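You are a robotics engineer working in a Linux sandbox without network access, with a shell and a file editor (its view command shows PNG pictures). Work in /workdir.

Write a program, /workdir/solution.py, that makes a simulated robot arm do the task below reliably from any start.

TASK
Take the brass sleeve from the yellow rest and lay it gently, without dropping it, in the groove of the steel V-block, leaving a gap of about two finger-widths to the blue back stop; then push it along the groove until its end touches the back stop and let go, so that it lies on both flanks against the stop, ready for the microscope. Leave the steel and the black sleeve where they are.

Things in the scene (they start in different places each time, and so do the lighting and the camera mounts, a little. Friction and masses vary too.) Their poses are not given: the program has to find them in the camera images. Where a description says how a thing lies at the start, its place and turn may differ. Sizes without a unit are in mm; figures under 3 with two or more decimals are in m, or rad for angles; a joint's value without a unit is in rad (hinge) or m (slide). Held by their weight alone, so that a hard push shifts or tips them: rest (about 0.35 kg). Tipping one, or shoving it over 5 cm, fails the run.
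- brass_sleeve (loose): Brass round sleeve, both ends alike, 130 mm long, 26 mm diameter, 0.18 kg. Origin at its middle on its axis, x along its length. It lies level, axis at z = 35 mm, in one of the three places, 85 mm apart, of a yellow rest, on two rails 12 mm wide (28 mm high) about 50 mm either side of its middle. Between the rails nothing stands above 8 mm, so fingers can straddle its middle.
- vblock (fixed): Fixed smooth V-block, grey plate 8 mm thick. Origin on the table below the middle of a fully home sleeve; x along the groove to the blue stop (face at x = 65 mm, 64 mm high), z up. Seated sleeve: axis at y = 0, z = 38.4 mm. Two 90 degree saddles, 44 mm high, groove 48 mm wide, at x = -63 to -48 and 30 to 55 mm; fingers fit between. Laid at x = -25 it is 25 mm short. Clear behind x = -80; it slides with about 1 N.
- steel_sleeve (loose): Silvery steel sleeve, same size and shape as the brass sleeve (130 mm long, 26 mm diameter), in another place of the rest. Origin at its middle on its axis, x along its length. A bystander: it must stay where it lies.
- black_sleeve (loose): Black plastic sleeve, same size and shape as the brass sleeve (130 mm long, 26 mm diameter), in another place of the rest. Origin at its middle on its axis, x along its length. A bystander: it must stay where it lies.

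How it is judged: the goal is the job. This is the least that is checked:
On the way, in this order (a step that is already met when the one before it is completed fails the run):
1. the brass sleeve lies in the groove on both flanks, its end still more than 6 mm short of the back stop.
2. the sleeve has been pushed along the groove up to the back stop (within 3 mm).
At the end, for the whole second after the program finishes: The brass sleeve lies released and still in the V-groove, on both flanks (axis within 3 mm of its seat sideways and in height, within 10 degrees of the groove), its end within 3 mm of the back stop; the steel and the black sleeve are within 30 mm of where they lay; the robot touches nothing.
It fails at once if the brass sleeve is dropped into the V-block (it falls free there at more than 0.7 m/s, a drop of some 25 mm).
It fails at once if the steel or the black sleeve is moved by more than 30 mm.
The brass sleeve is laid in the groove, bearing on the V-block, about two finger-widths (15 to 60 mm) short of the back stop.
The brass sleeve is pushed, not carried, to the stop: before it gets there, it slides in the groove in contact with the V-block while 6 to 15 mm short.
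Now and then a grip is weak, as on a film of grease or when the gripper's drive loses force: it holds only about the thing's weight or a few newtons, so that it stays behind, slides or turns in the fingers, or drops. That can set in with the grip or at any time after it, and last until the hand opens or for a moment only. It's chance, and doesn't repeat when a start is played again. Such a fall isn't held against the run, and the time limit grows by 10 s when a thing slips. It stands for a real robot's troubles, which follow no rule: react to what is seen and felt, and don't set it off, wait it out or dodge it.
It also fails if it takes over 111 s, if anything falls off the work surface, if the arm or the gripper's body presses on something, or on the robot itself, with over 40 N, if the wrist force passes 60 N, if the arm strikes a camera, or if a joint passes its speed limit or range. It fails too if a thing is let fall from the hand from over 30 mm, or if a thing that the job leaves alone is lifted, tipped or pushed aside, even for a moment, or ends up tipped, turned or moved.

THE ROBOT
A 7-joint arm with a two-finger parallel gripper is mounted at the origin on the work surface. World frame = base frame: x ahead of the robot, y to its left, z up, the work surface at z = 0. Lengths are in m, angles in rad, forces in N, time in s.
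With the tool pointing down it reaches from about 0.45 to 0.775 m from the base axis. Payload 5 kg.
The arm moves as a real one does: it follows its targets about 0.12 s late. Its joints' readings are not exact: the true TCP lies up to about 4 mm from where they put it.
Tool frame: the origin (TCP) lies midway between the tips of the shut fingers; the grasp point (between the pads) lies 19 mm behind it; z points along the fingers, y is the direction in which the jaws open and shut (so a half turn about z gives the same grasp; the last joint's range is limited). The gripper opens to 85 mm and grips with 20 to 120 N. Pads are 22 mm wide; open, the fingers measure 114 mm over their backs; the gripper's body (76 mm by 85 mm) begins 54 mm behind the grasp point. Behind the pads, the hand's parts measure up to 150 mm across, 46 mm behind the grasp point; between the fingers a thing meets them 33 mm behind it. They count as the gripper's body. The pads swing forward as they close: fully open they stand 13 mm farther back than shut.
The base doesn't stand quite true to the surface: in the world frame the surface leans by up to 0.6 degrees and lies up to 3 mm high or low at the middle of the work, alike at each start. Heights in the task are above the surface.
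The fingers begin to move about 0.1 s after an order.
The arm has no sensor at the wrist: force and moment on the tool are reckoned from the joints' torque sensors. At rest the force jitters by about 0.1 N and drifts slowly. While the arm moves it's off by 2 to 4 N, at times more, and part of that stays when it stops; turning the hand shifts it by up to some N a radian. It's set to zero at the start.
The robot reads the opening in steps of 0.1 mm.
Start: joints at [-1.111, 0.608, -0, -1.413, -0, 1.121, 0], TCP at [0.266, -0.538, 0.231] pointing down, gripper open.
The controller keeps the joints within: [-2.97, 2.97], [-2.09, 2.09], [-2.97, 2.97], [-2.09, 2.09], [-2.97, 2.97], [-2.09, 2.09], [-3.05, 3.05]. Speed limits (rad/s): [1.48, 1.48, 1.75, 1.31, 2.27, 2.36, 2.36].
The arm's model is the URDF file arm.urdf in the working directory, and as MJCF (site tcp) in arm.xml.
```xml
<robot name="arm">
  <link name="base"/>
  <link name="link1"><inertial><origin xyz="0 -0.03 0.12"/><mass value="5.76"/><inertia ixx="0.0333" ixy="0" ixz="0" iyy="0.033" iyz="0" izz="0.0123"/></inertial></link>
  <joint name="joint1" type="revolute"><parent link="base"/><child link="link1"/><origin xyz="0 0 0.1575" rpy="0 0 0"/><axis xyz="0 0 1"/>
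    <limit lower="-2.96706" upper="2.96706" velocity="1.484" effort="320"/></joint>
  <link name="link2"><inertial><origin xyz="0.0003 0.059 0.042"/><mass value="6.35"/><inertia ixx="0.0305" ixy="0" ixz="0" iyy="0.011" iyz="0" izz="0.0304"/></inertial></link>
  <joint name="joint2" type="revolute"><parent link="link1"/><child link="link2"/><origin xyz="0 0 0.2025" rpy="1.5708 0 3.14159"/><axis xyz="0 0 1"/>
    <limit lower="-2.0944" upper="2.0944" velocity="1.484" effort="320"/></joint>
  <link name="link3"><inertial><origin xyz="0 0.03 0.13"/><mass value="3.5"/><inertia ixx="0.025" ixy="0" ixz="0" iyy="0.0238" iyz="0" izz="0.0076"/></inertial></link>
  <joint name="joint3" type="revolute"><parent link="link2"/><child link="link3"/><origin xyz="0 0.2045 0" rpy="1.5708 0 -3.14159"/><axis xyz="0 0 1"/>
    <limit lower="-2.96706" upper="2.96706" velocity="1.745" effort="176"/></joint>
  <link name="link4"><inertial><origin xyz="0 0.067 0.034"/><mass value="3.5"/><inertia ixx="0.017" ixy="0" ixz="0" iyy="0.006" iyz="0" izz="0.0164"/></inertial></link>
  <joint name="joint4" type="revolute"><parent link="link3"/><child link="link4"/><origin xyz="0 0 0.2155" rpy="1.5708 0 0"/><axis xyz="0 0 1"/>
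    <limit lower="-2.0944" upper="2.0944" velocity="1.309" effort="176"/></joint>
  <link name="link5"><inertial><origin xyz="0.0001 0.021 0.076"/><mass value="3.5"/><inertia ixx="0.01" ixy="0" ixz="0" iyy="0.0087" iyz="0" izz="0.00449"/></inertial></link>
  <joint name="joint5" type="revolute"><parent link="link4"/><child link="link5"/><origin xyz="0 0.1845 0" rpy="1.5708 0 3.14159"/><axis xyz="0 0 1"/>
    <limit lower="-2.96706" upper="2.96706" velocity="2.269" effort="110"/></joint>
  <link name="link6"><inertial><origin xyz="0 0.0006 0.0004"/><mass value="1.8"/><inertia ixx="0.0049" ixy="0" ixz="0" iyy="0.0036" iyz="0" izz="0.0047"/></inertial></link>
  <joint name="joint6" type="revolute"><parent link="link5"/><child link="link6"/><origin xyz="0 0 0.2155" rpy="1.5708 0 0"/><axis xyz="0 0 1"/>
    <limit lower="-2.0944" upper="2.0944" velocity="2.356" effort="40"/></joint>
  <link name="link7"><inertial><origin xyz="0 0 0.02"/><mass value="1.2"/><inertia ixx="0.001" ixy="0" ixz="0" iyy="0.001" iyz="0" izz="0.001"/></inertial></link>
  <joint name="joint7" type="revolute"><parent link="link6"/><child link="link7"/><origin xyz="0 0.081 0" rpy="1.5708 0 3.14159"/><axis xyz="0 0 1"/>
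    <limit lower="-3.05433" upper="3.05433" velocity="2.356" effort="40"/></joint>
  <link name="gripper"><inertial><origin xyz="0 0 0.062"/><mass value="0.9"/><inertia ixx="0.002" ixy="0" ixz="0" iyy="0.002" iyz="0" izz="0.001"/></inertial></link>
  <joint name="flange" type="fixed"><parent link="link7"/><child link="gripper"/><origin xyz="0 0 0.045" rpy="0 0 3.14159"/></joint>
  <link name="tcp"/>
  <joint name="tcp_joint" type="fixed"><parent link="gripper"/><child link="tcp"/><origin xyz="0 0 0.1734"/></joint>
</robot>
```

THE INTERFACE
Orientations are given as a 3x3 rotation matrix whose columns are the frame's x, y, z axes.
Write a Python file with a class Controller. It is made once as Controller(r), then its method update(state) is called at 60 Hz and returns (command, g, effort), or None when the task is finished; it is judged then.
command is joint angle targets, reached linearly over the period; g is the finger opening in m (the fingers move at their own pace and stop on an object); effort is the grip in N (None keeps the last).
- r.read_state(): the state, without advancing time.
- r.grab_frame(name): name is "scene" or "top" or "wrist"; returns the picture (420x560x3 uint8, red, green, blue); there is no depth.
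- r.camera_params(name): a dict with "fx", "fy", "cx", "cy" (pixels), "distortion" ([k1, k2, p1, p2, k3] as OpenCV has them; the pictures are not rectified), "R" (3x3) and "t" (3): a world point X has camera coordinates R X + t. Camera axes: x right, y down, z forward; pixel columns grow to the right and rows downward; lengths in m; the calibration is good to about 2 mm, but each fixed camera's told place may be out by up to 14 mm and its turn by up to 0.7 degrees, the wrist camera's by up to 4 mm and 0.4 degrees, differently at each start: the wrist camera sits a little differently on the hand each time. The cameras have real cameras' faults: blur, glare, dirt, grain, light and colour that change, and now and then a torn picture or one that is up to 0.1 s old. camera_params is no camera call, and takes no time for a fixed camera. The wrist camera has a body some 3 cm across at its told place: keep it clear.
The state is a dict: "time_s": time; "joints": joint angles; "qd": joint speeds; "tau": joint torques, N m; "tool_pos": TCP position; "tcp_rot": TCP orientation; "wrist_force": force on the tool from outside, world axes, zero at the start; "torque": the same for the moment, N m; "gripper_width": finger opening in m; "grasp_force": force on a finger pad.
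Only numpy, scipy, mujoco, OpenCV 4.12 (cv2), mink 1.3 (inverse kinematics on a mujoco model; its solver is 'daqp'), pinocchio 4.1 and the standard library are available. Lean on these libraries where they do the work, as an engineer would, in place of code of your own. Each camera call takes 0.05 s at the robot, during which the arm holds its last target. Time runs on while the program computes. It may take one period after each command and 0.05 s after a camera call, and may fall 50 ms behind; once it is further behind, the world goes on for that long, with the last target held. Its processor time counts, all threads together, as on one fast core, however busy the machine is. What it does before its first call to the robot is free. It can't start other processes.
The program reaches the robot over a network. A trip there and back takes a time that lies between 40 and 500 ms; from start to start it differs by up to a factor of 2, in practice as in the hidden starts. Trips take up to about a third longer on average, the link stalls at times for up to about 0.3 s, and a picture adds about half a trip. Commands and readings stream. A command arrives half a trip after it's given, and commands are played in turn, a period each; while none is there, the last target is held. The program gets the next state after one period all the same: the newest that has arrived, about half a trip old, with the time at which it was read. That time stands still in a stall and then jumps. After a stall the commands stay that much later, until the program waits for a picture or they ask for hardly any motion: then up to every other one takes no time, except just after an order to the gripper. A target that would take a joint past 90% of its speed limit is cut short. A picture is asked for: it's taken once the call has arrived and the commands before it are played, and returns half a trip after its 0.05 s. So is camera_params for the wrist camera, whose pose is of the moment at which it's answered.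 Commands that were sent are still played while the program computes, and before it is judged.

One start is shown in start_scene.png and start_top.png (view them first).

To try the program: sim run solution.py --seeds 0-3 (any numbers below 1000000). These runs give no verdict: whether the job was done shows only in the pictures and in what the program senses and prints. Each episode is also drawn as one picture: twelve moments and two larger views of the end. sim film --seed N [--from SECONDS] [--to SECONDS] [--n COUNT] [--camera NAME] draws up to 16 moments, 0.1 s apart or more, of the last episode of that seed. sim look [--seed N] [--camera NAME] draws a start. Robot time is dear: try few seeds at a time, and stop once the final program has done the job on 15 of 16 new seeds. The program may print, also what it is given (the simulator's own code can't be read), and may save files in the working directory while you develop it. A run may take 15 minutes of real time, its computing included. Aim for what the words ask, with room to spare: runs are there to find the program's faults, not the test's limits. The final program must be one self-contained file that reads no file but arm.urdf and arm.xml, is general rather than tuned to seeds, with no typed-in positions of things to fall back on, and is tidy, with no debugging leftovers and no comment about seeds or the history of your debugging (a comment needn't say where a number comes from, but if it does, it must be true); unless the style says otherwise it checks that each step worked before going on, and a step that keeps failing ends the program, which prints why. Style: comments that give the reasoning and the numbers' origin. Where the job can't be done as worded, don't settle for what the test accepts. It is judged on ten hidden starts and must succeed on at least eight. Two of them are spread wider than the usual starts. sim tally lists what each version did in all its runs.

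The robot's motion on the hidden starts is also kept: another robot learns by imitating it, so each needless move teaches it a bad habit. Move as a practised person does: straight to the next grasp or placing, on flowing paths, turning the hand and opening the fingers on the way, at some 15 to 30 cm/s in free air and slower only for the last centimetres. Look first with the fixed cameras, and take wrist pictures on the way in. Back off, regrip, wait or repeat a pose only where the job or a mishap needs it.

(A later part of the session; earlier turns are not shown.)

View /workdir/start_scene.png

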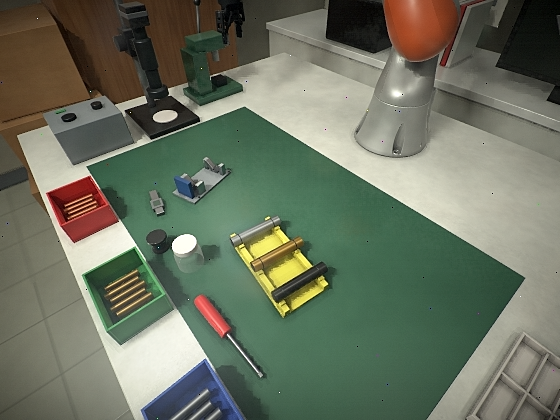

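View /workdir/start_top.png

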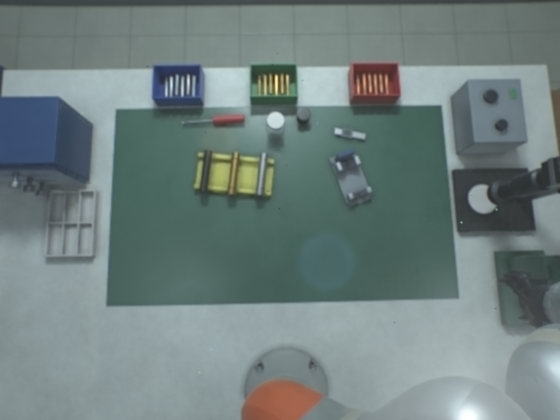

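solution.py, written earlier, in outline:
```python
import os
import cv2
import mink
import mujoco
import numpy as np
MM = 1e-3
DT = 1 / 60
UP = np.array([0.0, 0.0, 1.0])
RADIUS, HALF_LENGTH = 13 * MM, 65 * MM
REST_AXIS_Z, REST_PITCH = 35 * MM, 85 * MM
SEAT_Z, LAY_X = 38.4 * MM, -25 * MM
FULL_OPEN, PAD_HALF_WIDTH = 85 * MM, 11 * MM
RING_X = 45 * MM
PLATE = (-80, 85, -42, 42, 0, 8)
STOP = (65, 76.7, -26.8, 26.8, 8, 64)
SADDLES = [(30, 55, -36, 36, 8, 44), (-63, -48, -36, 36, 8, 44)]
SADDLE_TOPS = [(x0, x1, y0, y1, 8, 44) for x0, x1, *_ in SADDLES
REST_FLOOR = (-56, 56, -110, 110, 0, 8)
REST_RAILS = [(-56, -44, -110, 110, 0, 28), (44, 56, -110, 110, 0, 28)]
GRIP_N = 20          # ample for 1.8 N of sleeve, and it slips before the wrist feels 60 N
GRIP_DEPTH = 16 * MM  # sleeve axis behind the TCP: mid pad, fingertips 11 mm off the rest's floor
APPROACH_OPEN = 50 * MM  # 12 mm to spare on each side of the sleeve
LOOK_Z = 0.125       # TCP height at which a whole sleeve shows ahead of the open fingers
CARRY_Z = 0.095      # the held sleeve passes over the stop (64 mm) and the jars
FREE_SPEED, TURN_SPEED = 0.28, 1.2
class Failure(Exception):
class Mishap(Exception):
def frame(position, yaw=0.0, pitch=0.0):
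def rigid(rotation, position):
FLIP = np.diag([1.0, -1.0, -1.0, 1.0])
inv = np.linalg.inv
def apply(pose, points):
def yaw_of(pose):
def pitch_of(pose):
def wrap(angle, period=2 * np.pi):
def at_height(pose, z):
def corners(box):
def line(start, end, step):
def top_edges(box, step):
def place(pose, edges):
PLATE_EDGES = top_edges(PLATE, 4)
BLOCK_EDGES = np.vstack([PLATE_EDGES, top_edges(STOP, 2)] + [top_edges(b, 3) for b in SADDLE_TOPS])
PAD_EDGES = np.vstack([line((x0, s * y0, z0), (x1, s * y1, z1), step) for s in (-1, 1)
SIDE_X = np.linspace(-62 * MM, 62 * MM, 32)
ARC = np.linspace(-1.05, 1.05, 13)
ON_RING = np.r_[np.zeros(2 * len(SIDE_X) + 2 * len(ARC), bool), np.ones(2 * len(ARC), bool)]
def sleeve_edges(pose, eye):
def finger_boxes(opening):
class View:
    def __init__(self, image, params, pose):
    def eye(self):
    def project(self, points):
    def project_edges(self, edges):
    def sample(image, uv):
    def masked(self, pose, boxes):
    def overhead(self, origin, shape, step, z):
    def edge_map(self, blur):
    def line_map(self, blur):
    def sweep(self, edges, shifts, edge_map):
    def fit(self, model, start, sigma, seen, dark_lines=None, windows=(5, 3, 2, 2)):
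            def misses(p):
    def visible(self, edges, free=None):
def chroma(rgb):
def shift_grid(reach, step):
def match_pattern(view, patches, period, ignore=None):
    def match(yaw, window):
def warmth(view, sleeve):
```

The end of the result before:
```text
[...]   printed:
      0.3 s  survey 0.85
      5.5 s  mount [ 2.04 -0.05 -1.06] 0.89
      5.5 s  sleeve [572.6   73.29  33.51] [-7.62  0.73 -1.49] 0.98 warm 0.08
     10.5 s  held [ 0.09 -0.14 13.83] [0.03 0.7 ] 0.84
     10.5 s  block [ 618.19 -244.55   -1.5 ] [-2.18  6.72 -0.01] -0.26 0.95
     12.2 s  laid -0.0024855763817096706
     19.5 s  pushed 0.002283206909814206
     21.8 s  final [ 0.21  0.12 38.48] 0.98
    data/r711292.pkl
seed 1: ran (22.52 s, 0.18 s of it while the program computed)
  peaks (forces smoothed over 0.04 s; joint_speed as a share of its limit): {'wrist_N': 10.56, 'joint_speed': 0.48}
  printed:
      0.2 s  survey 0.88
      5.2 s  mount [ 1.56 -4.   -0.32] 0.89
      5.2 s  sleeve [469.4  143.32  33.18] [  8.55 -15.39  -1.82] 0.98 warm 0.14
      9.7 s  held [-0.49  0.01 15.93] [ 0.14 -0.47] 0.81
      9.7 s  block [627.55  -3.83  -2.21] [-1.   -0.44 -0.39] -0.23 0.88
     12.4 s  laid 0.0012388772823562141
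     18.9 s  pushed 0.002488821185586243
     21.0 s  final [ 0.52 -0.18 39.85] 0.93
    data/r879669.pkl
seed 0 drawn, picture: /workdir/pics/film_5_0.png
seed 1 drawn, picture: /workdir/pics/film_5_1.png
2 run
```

```bash
cd /workdir; cat > dev/an.py <<'E'
import sys;sys.path.insert(0,'.')
from solution import *
import pickle
np.set_printoptions(precision=2,suppress=True,linewidth=200)
d=pickle.load(open(sys.argv[1],'rb'));B=inv(d['block']);N=dict(d['notes'])
key,a,b,k=sys.argv[2],*map(int,sys.argv[3:6])
i0=[i for i,t in d['notes'] if t.startswith(key)][0]
for i in range(max(i0+a,0),min(i0+b,len(d['log'])),k):
    st,T,g,q=d['log'][i];print(i-i0,'%.2f'%st['time_s'],apply(B,T[:3,3])*1e3,apply(B,st['tool_pos'])*1e3,B[:3,:3]@st['wrist_force'],g,'%.1f %.1f'%(st['gripper_width']*1e3,st['grasp_force']))
E
python dev/an.py data/r711292.pkl laid -40 80 3; python dev/an.py data/r711292.pkl pushed -120 60 5;python dev/an.py data/r879669.pkl laid -50 60 4; python dev/an.py data/r879669.pkl pushed -30 60 5; python dev/an.py data/r711292.pkl sleeve 40 200 6
python - <<'E'
import pickle,cv2,numpy as np
cv2.imwrite('pics/a.png',np.vstack([np.hstack([p['im'] for p in pickle.load(open(f,'rb'))['pics'][1:4]]) for f in['data/r711292.pkl','data/r879669.pkl']])[...,::-1])
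E
```

View /workdir/pics/a.png

```text
-40 11.57 [-24.99  -0.    24.43] [-23.57  -1.62  61.  ] [-2.74 -1.15 -2.97] 0.0 24.9 19.8
-37 11.62 [-24.99  -0.    24.4 ] [-24.05  -1.09  55.96] [-4.01 -1.5  -2.65] 0.0 24.9 19.8
-34 11.67 [-24.99  -0.    24.33] [-24.51  -0.61  50.7 ] [-3.32 -1.62 -3.82] 0.0 24.9 19.8
-31 11.72 [-24.99  -0.    24.27] [-24.84  -0.25  45.73] [-2.57 -1.19 -3.05] 0.0 24.9 19.8
-28 11.78 [-24.99  -0.    24.2 ] [-24.97  -0.09  42.32] [-3.34 -1.19 -3.01] 0.0 24.9 19.8
-25 11.82 [-24.99  -0.    24.13] [-25.01  -0.03  39.42] [-3.13 -1.22 -2.92] 0.0 24.9 19.8
-22 11.88 [-24.99  -0.    24.07] [-25.06  -0.    36.91] [-2.87 -1.33 -3.78] 0.0 24.9 19.8
-19 11.93 [-24.99  -0.    24.  ] [-25.07  -0.01  35.  ] [-2.52 -0.83 -1.95] 0.0 24.9 19.8
-16 11.97 [-24.99  -0.    23.93] [-25.02  -0.01  33.34] [-2.88 -1.24 -2.79] 0.0 24.9 19.8
-13 12.02 [-24.99  -0.    23.87] [-25.02   0.    31.19] [-3.19 -3.03 -3.16] 0.0 24.9 19.8
-10 12.03 [-24.99  -0.    23.8 ] [-25.02  -0.    30.49] [-3.19 -1.95 -3.34] 0.0 24.9 19.8
-7 12.05 [-24.99  -0.    23.73] [-25.04   0.    29.79] [-3.62 -1.84 -3.27] 0.0 24.9 19.8
-4 12.10 [-24.99  -0.    23.67] [-25.09   0.01  27.88] [-3.42 -1.64 -2.51] 0.0 24.9 19.8
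-1 12.17 [-24.99  -0.    23.6 ] [-24.96  -0.26  26.36] [-8.84 -7.4  21.39] 0.0 24.9 21.7
2 12.22 [-24.98  -0.    26.89] [-24.86  -0.48  25.91] [-14.12  -6.29  35.35] 0.05 24.9 22.6
5 12.33 [-24.98  -0.    26.89] [-24.7   -0.56  25.57] [-16.17  -6.12  40.31] 0.05 25.1 23.0
8 12.36 [-24.98  -0.    26.89] [-24.7   -0.58  25.55] [-16.62  -6.19  41.28] 0.05 25.1 23.0
11 12.41 [-24.98  -0.    26.89] [-24.68  -0.56  25.52] [-17.36  -6.22  42.64] 0.05 25.1 23.2
14 12.46 [-24.98  -0.    26.89] [-24.67  -0.58  25.5 ] [-17.81  -6.16  44.1 ] 0.05 25.1 23.3
17 12.52 [-24.98  -0.    26.89] [-24.67  -0.57  25.47] [-18.12  -6.04  45.91] 0.05 25.1 23.4
20 12.57 [-24.98  -0.    27.08] [-24.67  -0.56  25.43] [-18.91  -5.93  48.31] 0.05 25.1 23.5
23 12.62 [-24.97  -0.    28.27] [-24.66  -0.57  25.41] [-19.37  -5.9   49.87] 0.05 25.1 23.6
26 12.67 [-24.96  -0.    31.1 ] [-24.66  -0.57  25.39] [-19.92  -5.93  51.18] 0.05 25.1 23.7
29 12.71 [-24.94  -0.    35.77] [-24.65  -0.57  25.37] [-20.27  -5.76  52.63] 0.05 25.1 23.8
32 12.76 [-24.91  -0.    42.08] [-24.34  -0.55  25.09] [-11.44  -5.79  37.21] 0.05 25.1 22.9
35 12.83 [-24.88   0.    49.38] [-24.37  -0.54  25.23] [-6.19 -5.9  19.19] 0.05 24.9 21.4
38 12.88 [-25.19  -0.    56.53] [-24.52  -0.51  25.87] [-3.71 -1.52 -0.45] 0.05 25.5 4.0
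41 12.93 [-26.71  -0.    62.49] [-24.83  -0.15  26.35] [-3.59 -1.42  0.23] 0.0 32.2 0.0
44 12.98 [-29.95   0.    66.72] [-24.92  -0.03  26.65] [-3.01 -1.86  0.16] 0.0 39.5 0.0
47 13.03 [-35.03  -0.    69.13] [-24.94   0.01  26.79] [-2.9  -1.83  0.09] 0.0 46.9 0.0
50 13.08 [-41.64  -0.    70.01] [-24.96   0.01  26.85] [-2.75 -1.64  0.21] 0.0 49.8 0.0
53 13.11 [-49.05   0.    70.08] [-24.96  -0.    26.86] [-2.8  -1.64  0.01] 0.0 50.0 0.0
56 13.15 [-56.55  -0.    70.07] [-24.97   0.    26.88] [-2.73 -1.67 -0.01] 0.0 50.0 0.0
59 13.20 [-64.05  -0.    70.06] [-24.98   0.    26.9 ] [-2.79 -1.71 -0.02] 0.0 50.0 0.0
62 13.28 [-71.55  -0.    70.05] [-25.04   0.01  27.63] [-2.95 -2.88 -1.46] 0.0 50.0 0.0
65 13.33 [-79.05   0.    70.04] [-25.09   0.    29.34] [-4.97 -2.35 -1.52] 0.0 50.0 0.0
68 13.38 [-86.55  -0.    70.03] [-25.13   0.02  32.5 ] [-3.77 -1.48 -2.55] 0.0 50.0 0.0
71 13.43 [-94.03   0.    70.01] [-25.12   0.01  37.25] [-4.4  -1.37 -2.07] 0.0 50.0 0.0
74 13.47 [-100.97   -0.     69.63] [-25.06   0.01  42.26] [-3.63 -1.48 -1.37] 0.0 50.0 0.0
77 13.53 [-106.55   -0.     68.34] [-25.07   0.01  48.93] [-3.76 -0.6  -0.33] 0.0 50.0 0.0
-120 17.52 [-76.01   0.    32.  ] [-76.71  -0.04  31.94] [-5.66 -2.77 -0.91] 0.0 0.0 1.1
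-115 17.60 [-75.97   0.    32.  ] [-76.67  -0.04  31.94] [-5.84 -2.81 -1.23] 0.0 0.0 1.1
-110 17.65 [-75.94  -0.    32.  ] [-76.64  -0.03  31.93] [-5.87 -2.92 -1.39] 0.0 0.0 1.1
-105 17.73 [-75.89   0.    32.  ] [-76.59  -0.05  31.94] [-6.06 -2.64 -1.24] 0.0 0.0 1.1
-100 17.80 [-75.86  -0.    32.  ] [-76.56  -0.04  31.95] [-6.21 -2.48 -1.15] 0.0 0.0 1.1
-95 17.95 [-75.79  -0.    32.  ] [-76.48  -0.04  31.94] [-5.98 -2.46 -1.14] 0.0 0.0 1.1
-90 18.01 [-75.74  -0.    32.  ] [-76.44  -0.05  31.94] [-5.86 -2.51 -0.9 ] 0.0 0.0 1.1
-85 18.07 [-75.71  -0.    32.  ] [-76.41  -0.05  31.93] [-5.88 -2.26 -0.75] 0.0 0.0 1.1
-80 18.15 [-75.63  -0.    32.  ] [-76.32  -0.05  31.93] [-5.66 -2.27 -0.89] 0.0 0.0 1.1
-75 18.27 [-75.53  -0.    32.  ] [-76.2   -0.04  31.94] [-5.93 -2.49 -1.09] 0.0 0.0 1.1
-70 18.34 [-75.47   0.    32.  ] [-76.17  -0.04  31.93] [-5.69 -2.8  -1.21] 0.0 0.0 1.1
-65 18.45 [-75.41  -0.    32.  ] [-76.11  -0.05  31.93] [-5.75 -2.87 -0.87] 0.0 0.0 1.1
-60 18.53 [-75.37   0.    32.  ] [-76.07  -0.05  31.94] [-5.61 -2.75 -0.59] 0.0 0.0 1.1
-55 18.59 [-75.32  -0.    32.  ] [-76.02  -0.04  31.94] [-5.62 -2.73 -0.67] 0.0 0.0 1.1
-50 18.64 [-75.3   0.   32. ] [-76.    -0.04  31.93] [-5.82 -2.73 -0.81] 0.0 0.0 1.1
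-45 18.77 [-75.22   0.    32.  ] [-75.9   -0.04  31.93] [-5.95 -2.61 -1.07] 0.0 0.0 1.1
-40 18.87 [-75.13   0.    32.  ] [-75.83  -0.04  31.93] [-5.71 -2.75 -0.92] 0.0 0.0 1.1
-35 18.92 [-75.09   0.    32.  ] [-75.79  -0.05  31.94] [-6.05 -2.8  -0.79] 0.0 0.0 1.4
-30 18.99 [-75.08   0.    32.  ] [-75.78  -0.05  31.93] [-6.59 -2.92 -0.42] 0.0 0.0 1.7
-25 19.11 [-75.06  -0.    32.  ] [-75.77  -0.05  31.92] [-7.08 -2.82  0.15] 0.0 0.0 2.0
-20 19.19 [-75.05   0.    32.  ] [-75.77  -0.05  31.91] [-7.81 -2.73  0.37] 0.0 0.0 2.3
-15 19.28 [-75.04  -0.    32.  ] [-75.75  -0.05  31.91] [-8.02 -2.69  0.61] 0.0 0.0 2.4
-10 19.35 [-75.04  -0.    32.  ] [-75.75  -0.05  31.9 ] [-8.22 -2.73  0.58] 0.0 0.0 2.5
-5 19.42 [-75.03   0.    32.  ] [-75.73  -0.04  31.9 ] [-8.59 -2.74  0.91] 0.0 0.0 2.7
0 19.53 [-75.72  -0.    32.  ] [-75.71  -0.04  31.89] [-9.58 -2.51  1.66] 0.0 0.0 3.2
5 19.59 [-76.65  -0.    32.  ] [-75.71  -0.04  31.88] [-9.96 -2.33  1.99] 0.0 0.0 3.4
10 19.70 [-79.87   0.    32.02] [-75.7   -0.04  31.88] [-10.3   -2.32   2.34] 0.0 0.0 3.6
15 19.78 [-82.94  -0.    33.66] [-75.7   -0.05  31.87] [-10.42  -2.22   2.6 ] 0.0 0.0 3.7
20 19.87 [-83.72  -0.    39.81] [-75.7   -0.04  31.87] [-10.58  -2.43   2.62] 0.0 0.0 3.8
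25 19.94 [-83.72  -0.    50.53] [-75.68  -0.05  31.88] [-10.66  -2.3    2.63] 0.0 0.0 3.8
30 19.99 [-83.57  -0.    62.88] [-75.7   -0.06  31.86] [-10.6   -2.28   2.7 ] 0.0 0.0 3.8
35 20.07 [-81.81  -0.    74.09] [-75.69  -0.05  31.88] [-10.72  -2.27   2.68] 0.0 0.0 3.8
40 20.16 [-76.96  -0.    83.77] [-75.69  -0.05  31.87] [-10.75  -2.18   2.87] 0.0 0.0 3.9
45 20.27 [-68.75  -0.    93.44] [-75.91  -0.06  31.96] [-2.63 -1.94 -1.35] 0.0 0.0 0.0
50 20.37 [-58.34  -0.   104.86] [-78.03  -0.01  32.  ] [-2.85 -3.18 -0.33] 0.0 0.0 0.0
55 20.45 [-49.16  -0.   114.94] [-81.08   0.01  32.71] [-2.82 -1.37 -2.17] 0.0 0.0 0.0
-50 11.57 [-24.99   0.    23.4 ] [-25.05   0.02  24.14] [ 3.21  3.03 -1.52] 0.0 25.1 19.8
-46 11.61 [-24.99   0.    23.31] [-25.05   0.02  24.11] [ 3.1   3.19 -1.45] 0.0 25.1 19.8
-42 11.68 [-24.99   0.    23.24] [-25.04   0.03  24.03] [ 3.05  2.91 -1.59] 0.0 25.1 19.8
-38 11.77 [-24.99   0.    23.15] [-25.04   0.02  23.88] [ 3.06  3.2  -1.91] 0.0 25.1 19.8
-34 11.85 [-24.99   0.    23.06] [-25.04   0.03  23.75] [ 2.64  2.75 -1.67] 0.0 25.1 19.8
-30 11.88 [-24.99   0.    22.97] [-25.05   0.02  23.7 ] [ 2.81  2.81 -1.96] 0.0 25.1 19.8
-26 11.95 [-24.99   0.    22.88] [-25.05   0.02  23.63] [ 2.76  2.64 -1.79] 0.0 25.1 19.8
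-22 12.02 [-24.99   0.    22.8 ] [-25.04   0.02  23.58] [ 2.86  2.47 -1.6 ] 0.0 25.1 19.8
-18 12.12 [-24.99   0.    22.71] [-25.04   0.    23.44] [ 2.87  2.22 -1.  ] 0.0 25.1 19.8
-14 12.20 [-24.99   0.    22.62] [-25.02  -0.02  23.36] [ 2.81  2.21 -0.49] 0.0 25.1 19.8
-10 12.27 [-24.99   0.    22.53] [-25.01  -0.05  23.3 ] [2.55 2.   0.4 ] 0.0 25.1 19.9
-6 12.33 [-24.99   0.    22.44] [-24.99  -0.07  23.23] [2.37 1.53 1.49] 0.0 25.1 19.9
-2 12.39 [-24.99   0.    22.36] [-25.    -0.1   23.16] [2.17 1.3  2.02] 0.0 25.1 20.0
2 12.44 [-24.99   0.    23.16] [-24.98  -0.14  23.12] [1.89 1.16 3.02] 0.05 25.1 20.1
6 12.51 [-24.99   0.    23.16] [-24.97  -0.15  23.05] [1.87 1.18 3.98] 0.05 25.1 20.1
10 12.58 [-24.99   0.    23.16] [-24.95  -0.18  23.  ] [1.73 1.27 4.64] 0.05 25.1 20.2
14 12.66 [-24.99   0.    23.16] [-24.94  -0.21  22.96] [1.45 1.18 5.37] 0.05 25.1 20.2
18 12.72 [-24.99   0.    23.17] [-24.93  -0.24  22.9 ] [1.17 1.   6.36] 0.05 25.1 20.3
22 12.78 [-24.99   0.    23.99] [-24.91  -0.27  22.83] [0.61 1.11 7.89] 0.05 25.1 20.4
26 12.85 [-24.97   0.    27.38] [-24.9   -0.29  22.78] [0.62 1.06 9.38] 0.05 25.1 20.5
30 12.93 [-24.95   0.    33.99] [-24.89  -0.3   22.71] [-0.17  1.29 11.78] 0.05 25.1 20.7
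34 12.99 [-24.91   0.    43.17] [-24.94  -0.29  22.87] [1.55 0.19 3.53] 0.05 25.1 20.1
38 13.04 [-24.95   0.    53.08] [-24.97  -0.17  22.99] [2.41 3.19 1.46] 0.05 28.5 0.0
42 13.13 [-26.37   0.    61.62] [-24.97  -0.01  23.13] [2.34 3.16 1.27] 0.0 42.1 0.0
46 13.18 [-30.71   0.    67.25] [-24.98  -0.02  23.15] [2.22 3.17 1.03] 0.0 48.2 0.0
50 13.24 [-38.23   0.    69.71] [-24.99  -0.01  23.15] [2.22 3.17 1.05] 0.0 50.0 0.0
54 13.32 [-47.86   0.    70.08] [-25.     0.    23.29] [2.59 3.3  0.47] 0.0 50.0 0.0
58 13.40 [-57.86   0.    70.06] [-25.08   0.04  24.61] [ 2.33  2.6  -0.17] 0.0 50.0 0.0
-30 18.33 [-74.97   0.    32.  ] [-75.67  -0.06  31.98] [-0.47  3.19  0.71] 0.0 -0.0 0.7
-25 18.37 [-74.96   0.    32.  ] [-75.66  -0.06  31.97] [-0.42  3.27  0.91] 0.0 -0.0 0.7
-20 18.49 [-74.89   0.    32.  ] [-75.59  -0.06  31.97] [-1.08  3.31  0.94] 0.0 -0.0 0.9
-15 18.60 [-74.85   0.    32.  ] [-75.55  -0.06  31.96] [-2.28  3.17  1.48] 0.0 -0.0 1.6
-10 18.68 [-74.83   0.    32.  ] [-75.53  -0.07  31.95] [-2.81  3.05  1.94] 0.0 -0.0 1.9
-5 18.77 [-74.82   0.    32.  ] [-75.52  -0.06  31.93] [-3.59  3.02  2.32] 0.0 -0.0 2.4
0 18.85 [-75.52   0.    32.  ] [-75.5   -0.07  31.93] [-4.41  2.78  2.81] 0.0 -0.0 2.8
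5 18.90 [-76.45   0.    32.  ] [-75.49  -0.05  31.92] [-4.84  2.69  3.17] 0.0 -0.0 3.0
10 19.01 [-79.67   0.    32.02] [-75.5   -0.07  31.91] [-5.16  2.58  3.32] 0.0 -0.0 3.1
15 19.10 [-82.73   0.    33.66] [-75.49  -0.06  31.9 ] [-5.74  2.55  3.53] 0.0 -0.0 3.4
20 19.17 [-83.51   0.    39.81] [-75.47  -0.07  31.91] [-6.15  2.47  3.87] 0.0 -0.0 3.6
25 19.23 [-83.51   0.    50.53] [-75.46  -0.06  31.91] [-6.26  2.41  3.91] 0.0 -0.0 3.6
30 19.35 [-83.37   0.    62.88] [-75.47  -0.09  31.9 ] [-5.06  2.38  3.58] 0.0 -0.0 3.3
35 19.43 [-81.61   0.    74.09] [-75.66  -0.11  31.97] [1.64 3.25 0.15] 0.0 -0.0 0.0
40 19.51 [-76.77   0.    83.78] [-76.84   0.01  31.98] [2.43 3.14 0.24] 0.0 0.0 0.0
45 19.60 [-68.58   0.    93.47] [-79.83   0.02  32.23] [ 2.29  3.72 -0.23] 0.0 0.0 0.0
50 19.64 [-58.21   0.   104.91] [-81.22   0.03  32.92] [ 1.7   4.41 -1.08] 0.0 0.0 0.0
55 19.77 [-49.07   0.   114.99] [-83.29   0.02  40.53] [ 2.53  3.23 -2.65] 0.0 0.0 0.0
40 6.17 [-146.33  285.71   43.88] [-138.52  287.5   126.92] [-4.36 -4.45  0.44] 0.05 79.5 0.0
46 6.26 [-146.39  285.71   32.23] [-138.7   287.48  125.02] [-3.97 -4.23  0.31] 0.05 68.2 0.0
52 6.38 [-146.43  285.71   23.72] [-139.95  287.2   115.04] [-3.05 -3.1   1.42] 0.05 51.3 0.0
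58 6.47 [-146.44  285.71   20.07] [-141.87  286.77  100.73] [-4.97 -3.81  0.62] 0.05 50.0 0.0
64 6.56 [-146.44  285.71   19.68] [-143.98  286.26   84.49] [-5.29 -4.06 -0.9 ] 0.0 50.0 0.0
70 6.66 [-146.44  285.71   19.68] [-145.49  285.91   68.45] [-4.26 -2.39 -0.6 ] 0.0 50.0 0.0
76 6.77 [-146.44  285.71   19.68] [-146.19  285.73   54.94] [-4.83 -4.42 -0.9 ] 0.0 50.0 0.0
82 6.87 [-146.44  285.71   19.68] [-146.26  285.74   43.43] [-5.67 -2.49 -0.08] 0.0 50.0 0.0
88 6.92 [-146.44  285.71   19.68] [-146.33  285.74   36.99] [-4.69 -3.31 -1.48] 0.0 50.0 0.0
94 7.07 [-146.44  285.71   19.68] [-146.46  285.7    25.65] [-5.08 -3.48 -1.  ] 0.0 50.0 0.0
100 7.17 [-146.44  285.71   19.68] [-146.55  285.66   21.02] [-4.43 -3.05 -0.22] 0.0 50.0 0.0
106 7.26 [-146.44  285.71   19.68] [-146.51  285.67   19.97] [-3.84 -2.73 -0.98] 0.0 48.6 0.0
112 7.37 [-146.44  285.71   19.68] [-146.46  285.69   19.71] [-3.76 -3.2  -0.71] 0.0 33.0 0.0
118 7.47 [-146.44  285.71   20.01] [-146.45  285.8    19.77] [-4.56 -3.33  3.41] 0.0 25.1 19.4
124 7.58 [-146.42  285.71   24.26] [-146.44  285.79   19.78] [-4.59 -3.22  3.5 ] 0.0 25.1 19.4
130 7.62 [-146.37  285.71   35.48] [-146.44  285.79   19.79] [-4.59 -3.23  3.37] 0.0 25.1 19.4
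136 7.72 [-146.29  285.71   53.05] [-146.44  285.79   19.79] [-4.49 -3.18  3.49] 0.0 25.1 19.4
142 7.88 [-146.    285.24   72.45] [-146.43  285.78   19.79] [-4.56 -3.15  3.43] 0.0 25.1 19.4
148 7.97 [-144.04  280.85   87.42] [-146.44  285.79   19.79] [-4.58 -3.24  3.46] 0.0 25.1 19.4
154 8.06 [-139.14  269.58   95.27] [-146.46  285.77   19.87] [-3.86 -2.84  0.23] 0.0 25.1 19.5
160 8.16 [-131.06  250.9    97.09] [-146.59  285.64   21.62] [-3.63 -3.58 -4.35] 0.0 25.1 19.8
166 8.24 [-120.65  226.78   97.05] [-146.63  285.61   26.47] [-4.68 -4.57 -4.31] 0.0 25.1 19.8
172 8.35 [-109.55  201.08   97.  ] [-146.55  285.61   38.77] [-3.98 -4.38 -5.09] 0.0 25.1 19.8
178 8.42 [-98.46 175.37  96.95] [-146.39  285.66   49.35] [-4.63 -4.11 -0.44] 0.0 25.1 19.8
184 8.56 [-87.36 149.67  96.9 ] [-145.84  284.84   71.49] [-5.55 -2.49 -1.99] 0.0 25.1 19.8
190 8.68 [-76.26 123.96  96.85] [-143.03  278.93   87.47] [-4.34 -1.94 -1.39] 0.0 25.1 19.8
196 8.76 [-65.16  98.25  96.8 ] [-138.75  269.2    93.78] [-4.11 -1.49 -2.17] 0.0 25.1 19.7
```

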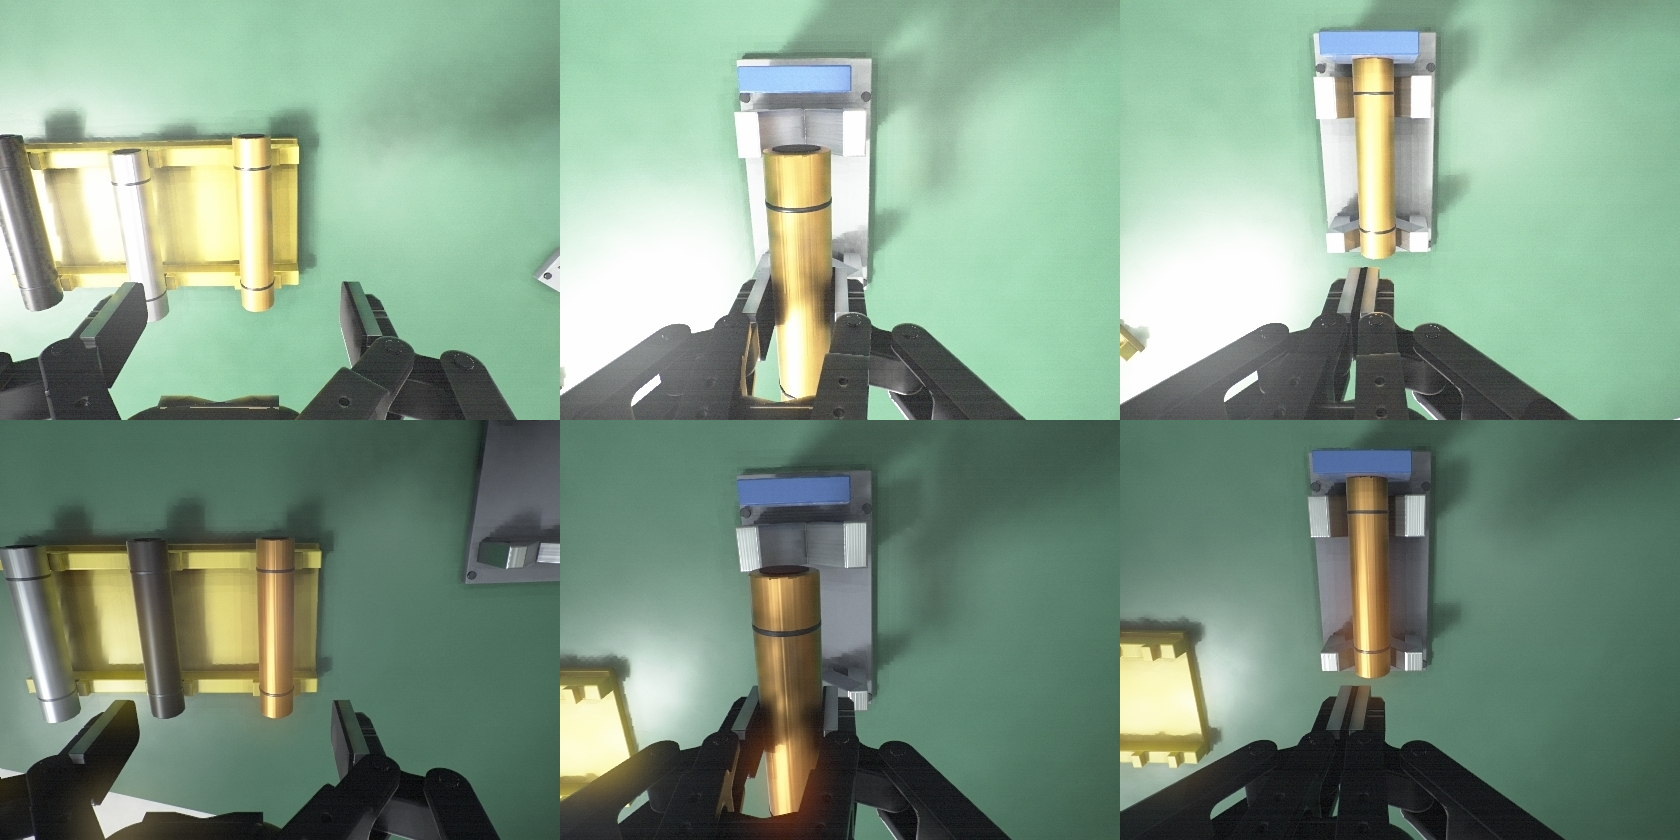

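```bash
cd /workdir; python dev/an.py data/r711292.pkl sleeve 190 330 4 | cut -c1-130;  python dev/an.py data/r879669.pkl sleeve 100 300 8
```

```text
190 8.68 [-76.26 123.96  96.85] [-143.03  278.93   87.47] [-4.34 -1.94 -1.39] 0.0 25.1 19.8
194 8.72 [-68.86 106.82  96.82] [-140.71  273.69   91.8 ] [-4.88 -1.54 -0.91] 0.0 25.1 19.7
198 8.79 [-61.46  89.69  96.78] [-136.44  263.9    95.14] [-5.4  -1.47 -1.83] 0.0 25.1 19.7
202 8.87 [-54.06  72.55  96.75] [-130.19  249.4    96.52] [-4.53 -3.31 -3.04] 0.0 24.9 19.8
206 8.93 [-46.67  55.41  96.71] [-124.05  235.1    96.84] [-6.   -2.69 -2.83] 0.0 24.9 19.8
210 9.00 [-39.47  38.74  96.68] [-117.14  219.17   96.93] [-5.22 -3.2  -2.19] 0.0 24.9 19.8
214 9.06 [-33.04  23.86  96.65] [-110.8   204.51   96.93] [-5.51 -2.97 -2.29] 0.0 24.9 19.8
218 9.12 [-27.82  11.77  96.63] [-103.45  187.5    96.9 ] [-4.48 -2.01 -2.13] 0.0 24.9 19.8
222 9.20 [-24.03   2.99  96.61] [-95.15 168.26  96.86] [-4.15 -2.48 -2.62] 0.0 24.9 19.8
226 9.28 [-21.68  -2.45  96.6 ] [-86.82 148.99  96.83] [-4.15 -2.19 -2.05] 0.0 24.9 19.8
230 9.34 [-20.58  -5.01  96.6 ] [-79.42 131.86  96.8 ] [-2.68 -1.35 -2.87] 0.0 24.9 19.8
234 9.41 [-20.31  -5.63  96.59] [-72.02 114.74  96.76] [-4.91 -2.75 -2.39] 0.0 24.9 19.8
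238 9.45 [-20.31  -5.64  96.59] [-67.39 104.04  96.75] [-3.56 -2.11 -2.3 ] 0.0 24.9 19.8
242 9.53 [-20.31  -5.64  96.59] [-59.06  84.76  96.71] [-3.75 -1.74 -2.48] 0.0 24.9 19.8
246 9.58 [-20.31  -5.64  96.59] [-52.59  69.78  96.68] [-4.13 -1.93 -2.04] 0.0 24.9 19.8
250 10.51 [-20.31  -5.64  96.55] [-20.38  -5.64  96.5 ] [-3.14 -0.4  -2.31] 0.0 24.9 19.8
254 10.57 [-20.4   -5.52  95.56] [-20.39  -5.63  96.49] [-3.19 -0.48 -2.32] 0.0 24.9 19.8
258 10.65 [-20.7   -5.15  92.32] [-20.38  -5.64  96.5 ] [-3.09 -0.43 -2.29] 0.0 24.9 19.8
262 10.72 [-21.26  -4.47  86.33] [-20.38  -5.64  96.51] [-3.12 -0.45 -2.24] 0.0 24.9 19.8
266 10.78 [-22.04  -3.5   77.9 ] [-20.38  -5.64  96.49] [-3.11 -0.51 -2.26] 0.0 24.9 19.8
270 10.85 [-22.95  -2.39  68.19] [-20.37  -5.64  96.5 ] [-3.15 -0.43 -2.29] 0.0 24.9 19.8
274 10.88 [-23.77  -1.37  58.98] [-20.38  -5.63  96.5 ] [-3.16 -0.42 -2.17] 0.0 24.9 19.8
278 10.95 [-24.39  -0.62  51.28] [-20.38  -5.63  96.5 ] [-3.14 -0.43 -2.28] 0.0 24.9 19.8
282 11.03 [-24.76  -0.18  45.41] [-20.39  -5.63  96.5 ] [-3.15 -0.45 -2.28] 0.0 24.9 19.8
286 11.10 [-24.9   -0.01  41.14] [-20.39  -5.64  96.5 ] [-3.1  -0.53 -2.28] 0.0 24.9 19.8
290 11.17 [-24.93  -0.    37.73] [-20.35  -5.61  96.37] [-3.32 -0.67 -2.22] 0.0 24.9 19.8
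294 11.25 [-24.94  -0.    34.39] [-20.43  -5.43  94.94] [-3.87 -1.61 -1.49] 0.0 24.9 19.8
298 11.31 [-24.96  -0.    31.09] [-20.64  -5.16  92.15] [-3.59 -1.54 -1.47] 0.0 24.9 19.8
302 11.38 [-24.97  -0.    28.17] [-21.11  -4.53  86.66] [-3.36 -1.86 -0.51] 0.0 24.9 19.8
306 11.45 [-24.98  -0.    26.04] [-21.97  -3.52  77.79] [-2.93 -1.81 -2.08] 0.0 24.9 19.8
310 11.51 [-24.99  -0.    24.84] [-22.73  -2.59  69.88] [-3.54 -1.11 -2.7 ] 0.0 24.9 19.8
314 11.57 [-24.99  -0.    24.43] [-23.57  -1.62  61.  ] [-2.74 -1.15 -2.97] 0.0 24.9 19.8
318 11.63 [-24.99  -0.    24.38] [-24.22  -0.92  54.1 ] [-3.99 -2.02 -2.59] 0.0 24.9 19.8
322 11.70 [-24.99  -0.    24.29] [-24.72  -0.38  47.71] [-3.   -1.24 -3.21] 0.0 24.9 19.8
326 11.78 [-24.99  -0.    24.2 ] [-24.97  -0.09  42.32] [-3.34 -1.19 -3.01] 0.0 24.9 19.8
100 6.95 [-103.05  189.81   19.81] [-103.13  189.82   20.22] [3.55 4.2  0.18] 0.0 48.6 0.0
108 7.09 [-103.05  189.81   19.81] [-103.06  189.81   19.84] [3.81 3.48 0.22] 0.0 28.0 0.0
116 7.22 [-103.04  189.81   21.5 ] [-103.02  189.89   19.87] [2.82 4.58 4.  ] 0.0 25.1 19.4
124 7.36 [-102.99  189.81   33.23] [-103.02  189.89   19.87] [2.7  4.59 4.06] 0.0 25.1 19.4
132 7.47 [-102.9   189.81   56.48] [-103.02  189.89   19.87] [2.72 4.65 4.05] 0.0 25.1 19.4
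140 7.59 [-102.02  187.94   80.96] [-103.02  189.89   19.87] [2.68 4.64 4.01] 0.0 25.1 19.4
148 7.77 [-97.06 176.26  94.83] [-103.13  189.85   20.56] [ 3.45  3.48 -1.33] 0.0 25.1 19.7
156 7.90 [-86.66 151.48  97.56] [-103.22  189.82   28.04] [ 2.47  3.6  -3.8 ] 0.0 25.1 19.8
164 7.97 [-72.69 118.14  97.51] [-103.19  189.83   36.08] [ 3.54  2.41 -3.4 ] 0.0 25.1 19.8
172 8.14 [-58.26  83.71  97.45] [-102.61  189.39   66.75] [ 3.42  5.44 -0.99] 0.0 25.1 19.8
180 8.29 [-43.93  49.51  97.39] [-99.35 182.28  88.53] [1.36 4.71 0.68] 0.0 25.1 19.8
188 8.42 [-32.    21.05  97.34] [-93.13 167.56  95.87] [ 2.74  4.77 -1.71] 0.0 25.1 19.8
196 8.57 [-25.3    5.07  97.31] [-82.99 143.28  97.32] [ 1.73  4.99 -2.18] 0.0 25.1 19.8
204 8.69 [-23.53   0.83  97.31] [-70.17 113.02  97.46] [ 1.83  5.   -2.17] 0.0 25.1 19.8
212 8.82 [-23.5    0.77  97.31] [-56.71  80.94  97.41] [ 2.01  3.44 -1.6 ] 0.0 25.1 19.8
220 8.95 [-23.5    0.77  97.3 ] [-42.7   47.36  97.34] [ 2.35  4.01 -2.38] 0.0 25.1 19.8
228 9.83 [-23.59   0.72  94.06] [-23.56   0.8   97.24] [ 2.36  4.61 -1.75] 0.0 25.1 19.8
236 9.97 [-23.96   0.52  80.74] [-23.56   0.79  97.24] [ 2.27  4.6  -1.79] 0.0 25.1 19.8
244 10.10 [-24.49   0.22  61.5 ] [-23.56   0.79  97.24] [ 2.24  4.66 -1.83] 0.0 25.1 19.8
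252 10.22 [-24.84   0.04  46.84] [-23.55   0.79  97.24] [ 2.3   4.57 -1.78] 0.0 25.1 19.8
260 10.34 [-24.93   0.    38.63] [-23.52   0.76  96.38] [ 2.46  4.15 -0.97] 0.0 25.1 19.8
268 10.49 [-24.96   0.    31.97] [-23.71   0.64  89.07] [3.35 4.56 0.64] 0.0 25.1 19.8
276 10.63 [-24.98   0.    26.52] [-24.08   0.39  73.63] [ 2.05  4.23 -0.98] 0.0 25.1 19.8
284 10.76 [-24.99   0.    24.48] [-24.64   0.19  57.22] [ 2.51  3.35 -2.86] 0.0 25.1 19.8
292 10.83 [-24.99   0.    24.31] [-24.88   0.11  49.38] [ 3.35  4.56 -2.4 ] 0.0 25.1 19.8
```

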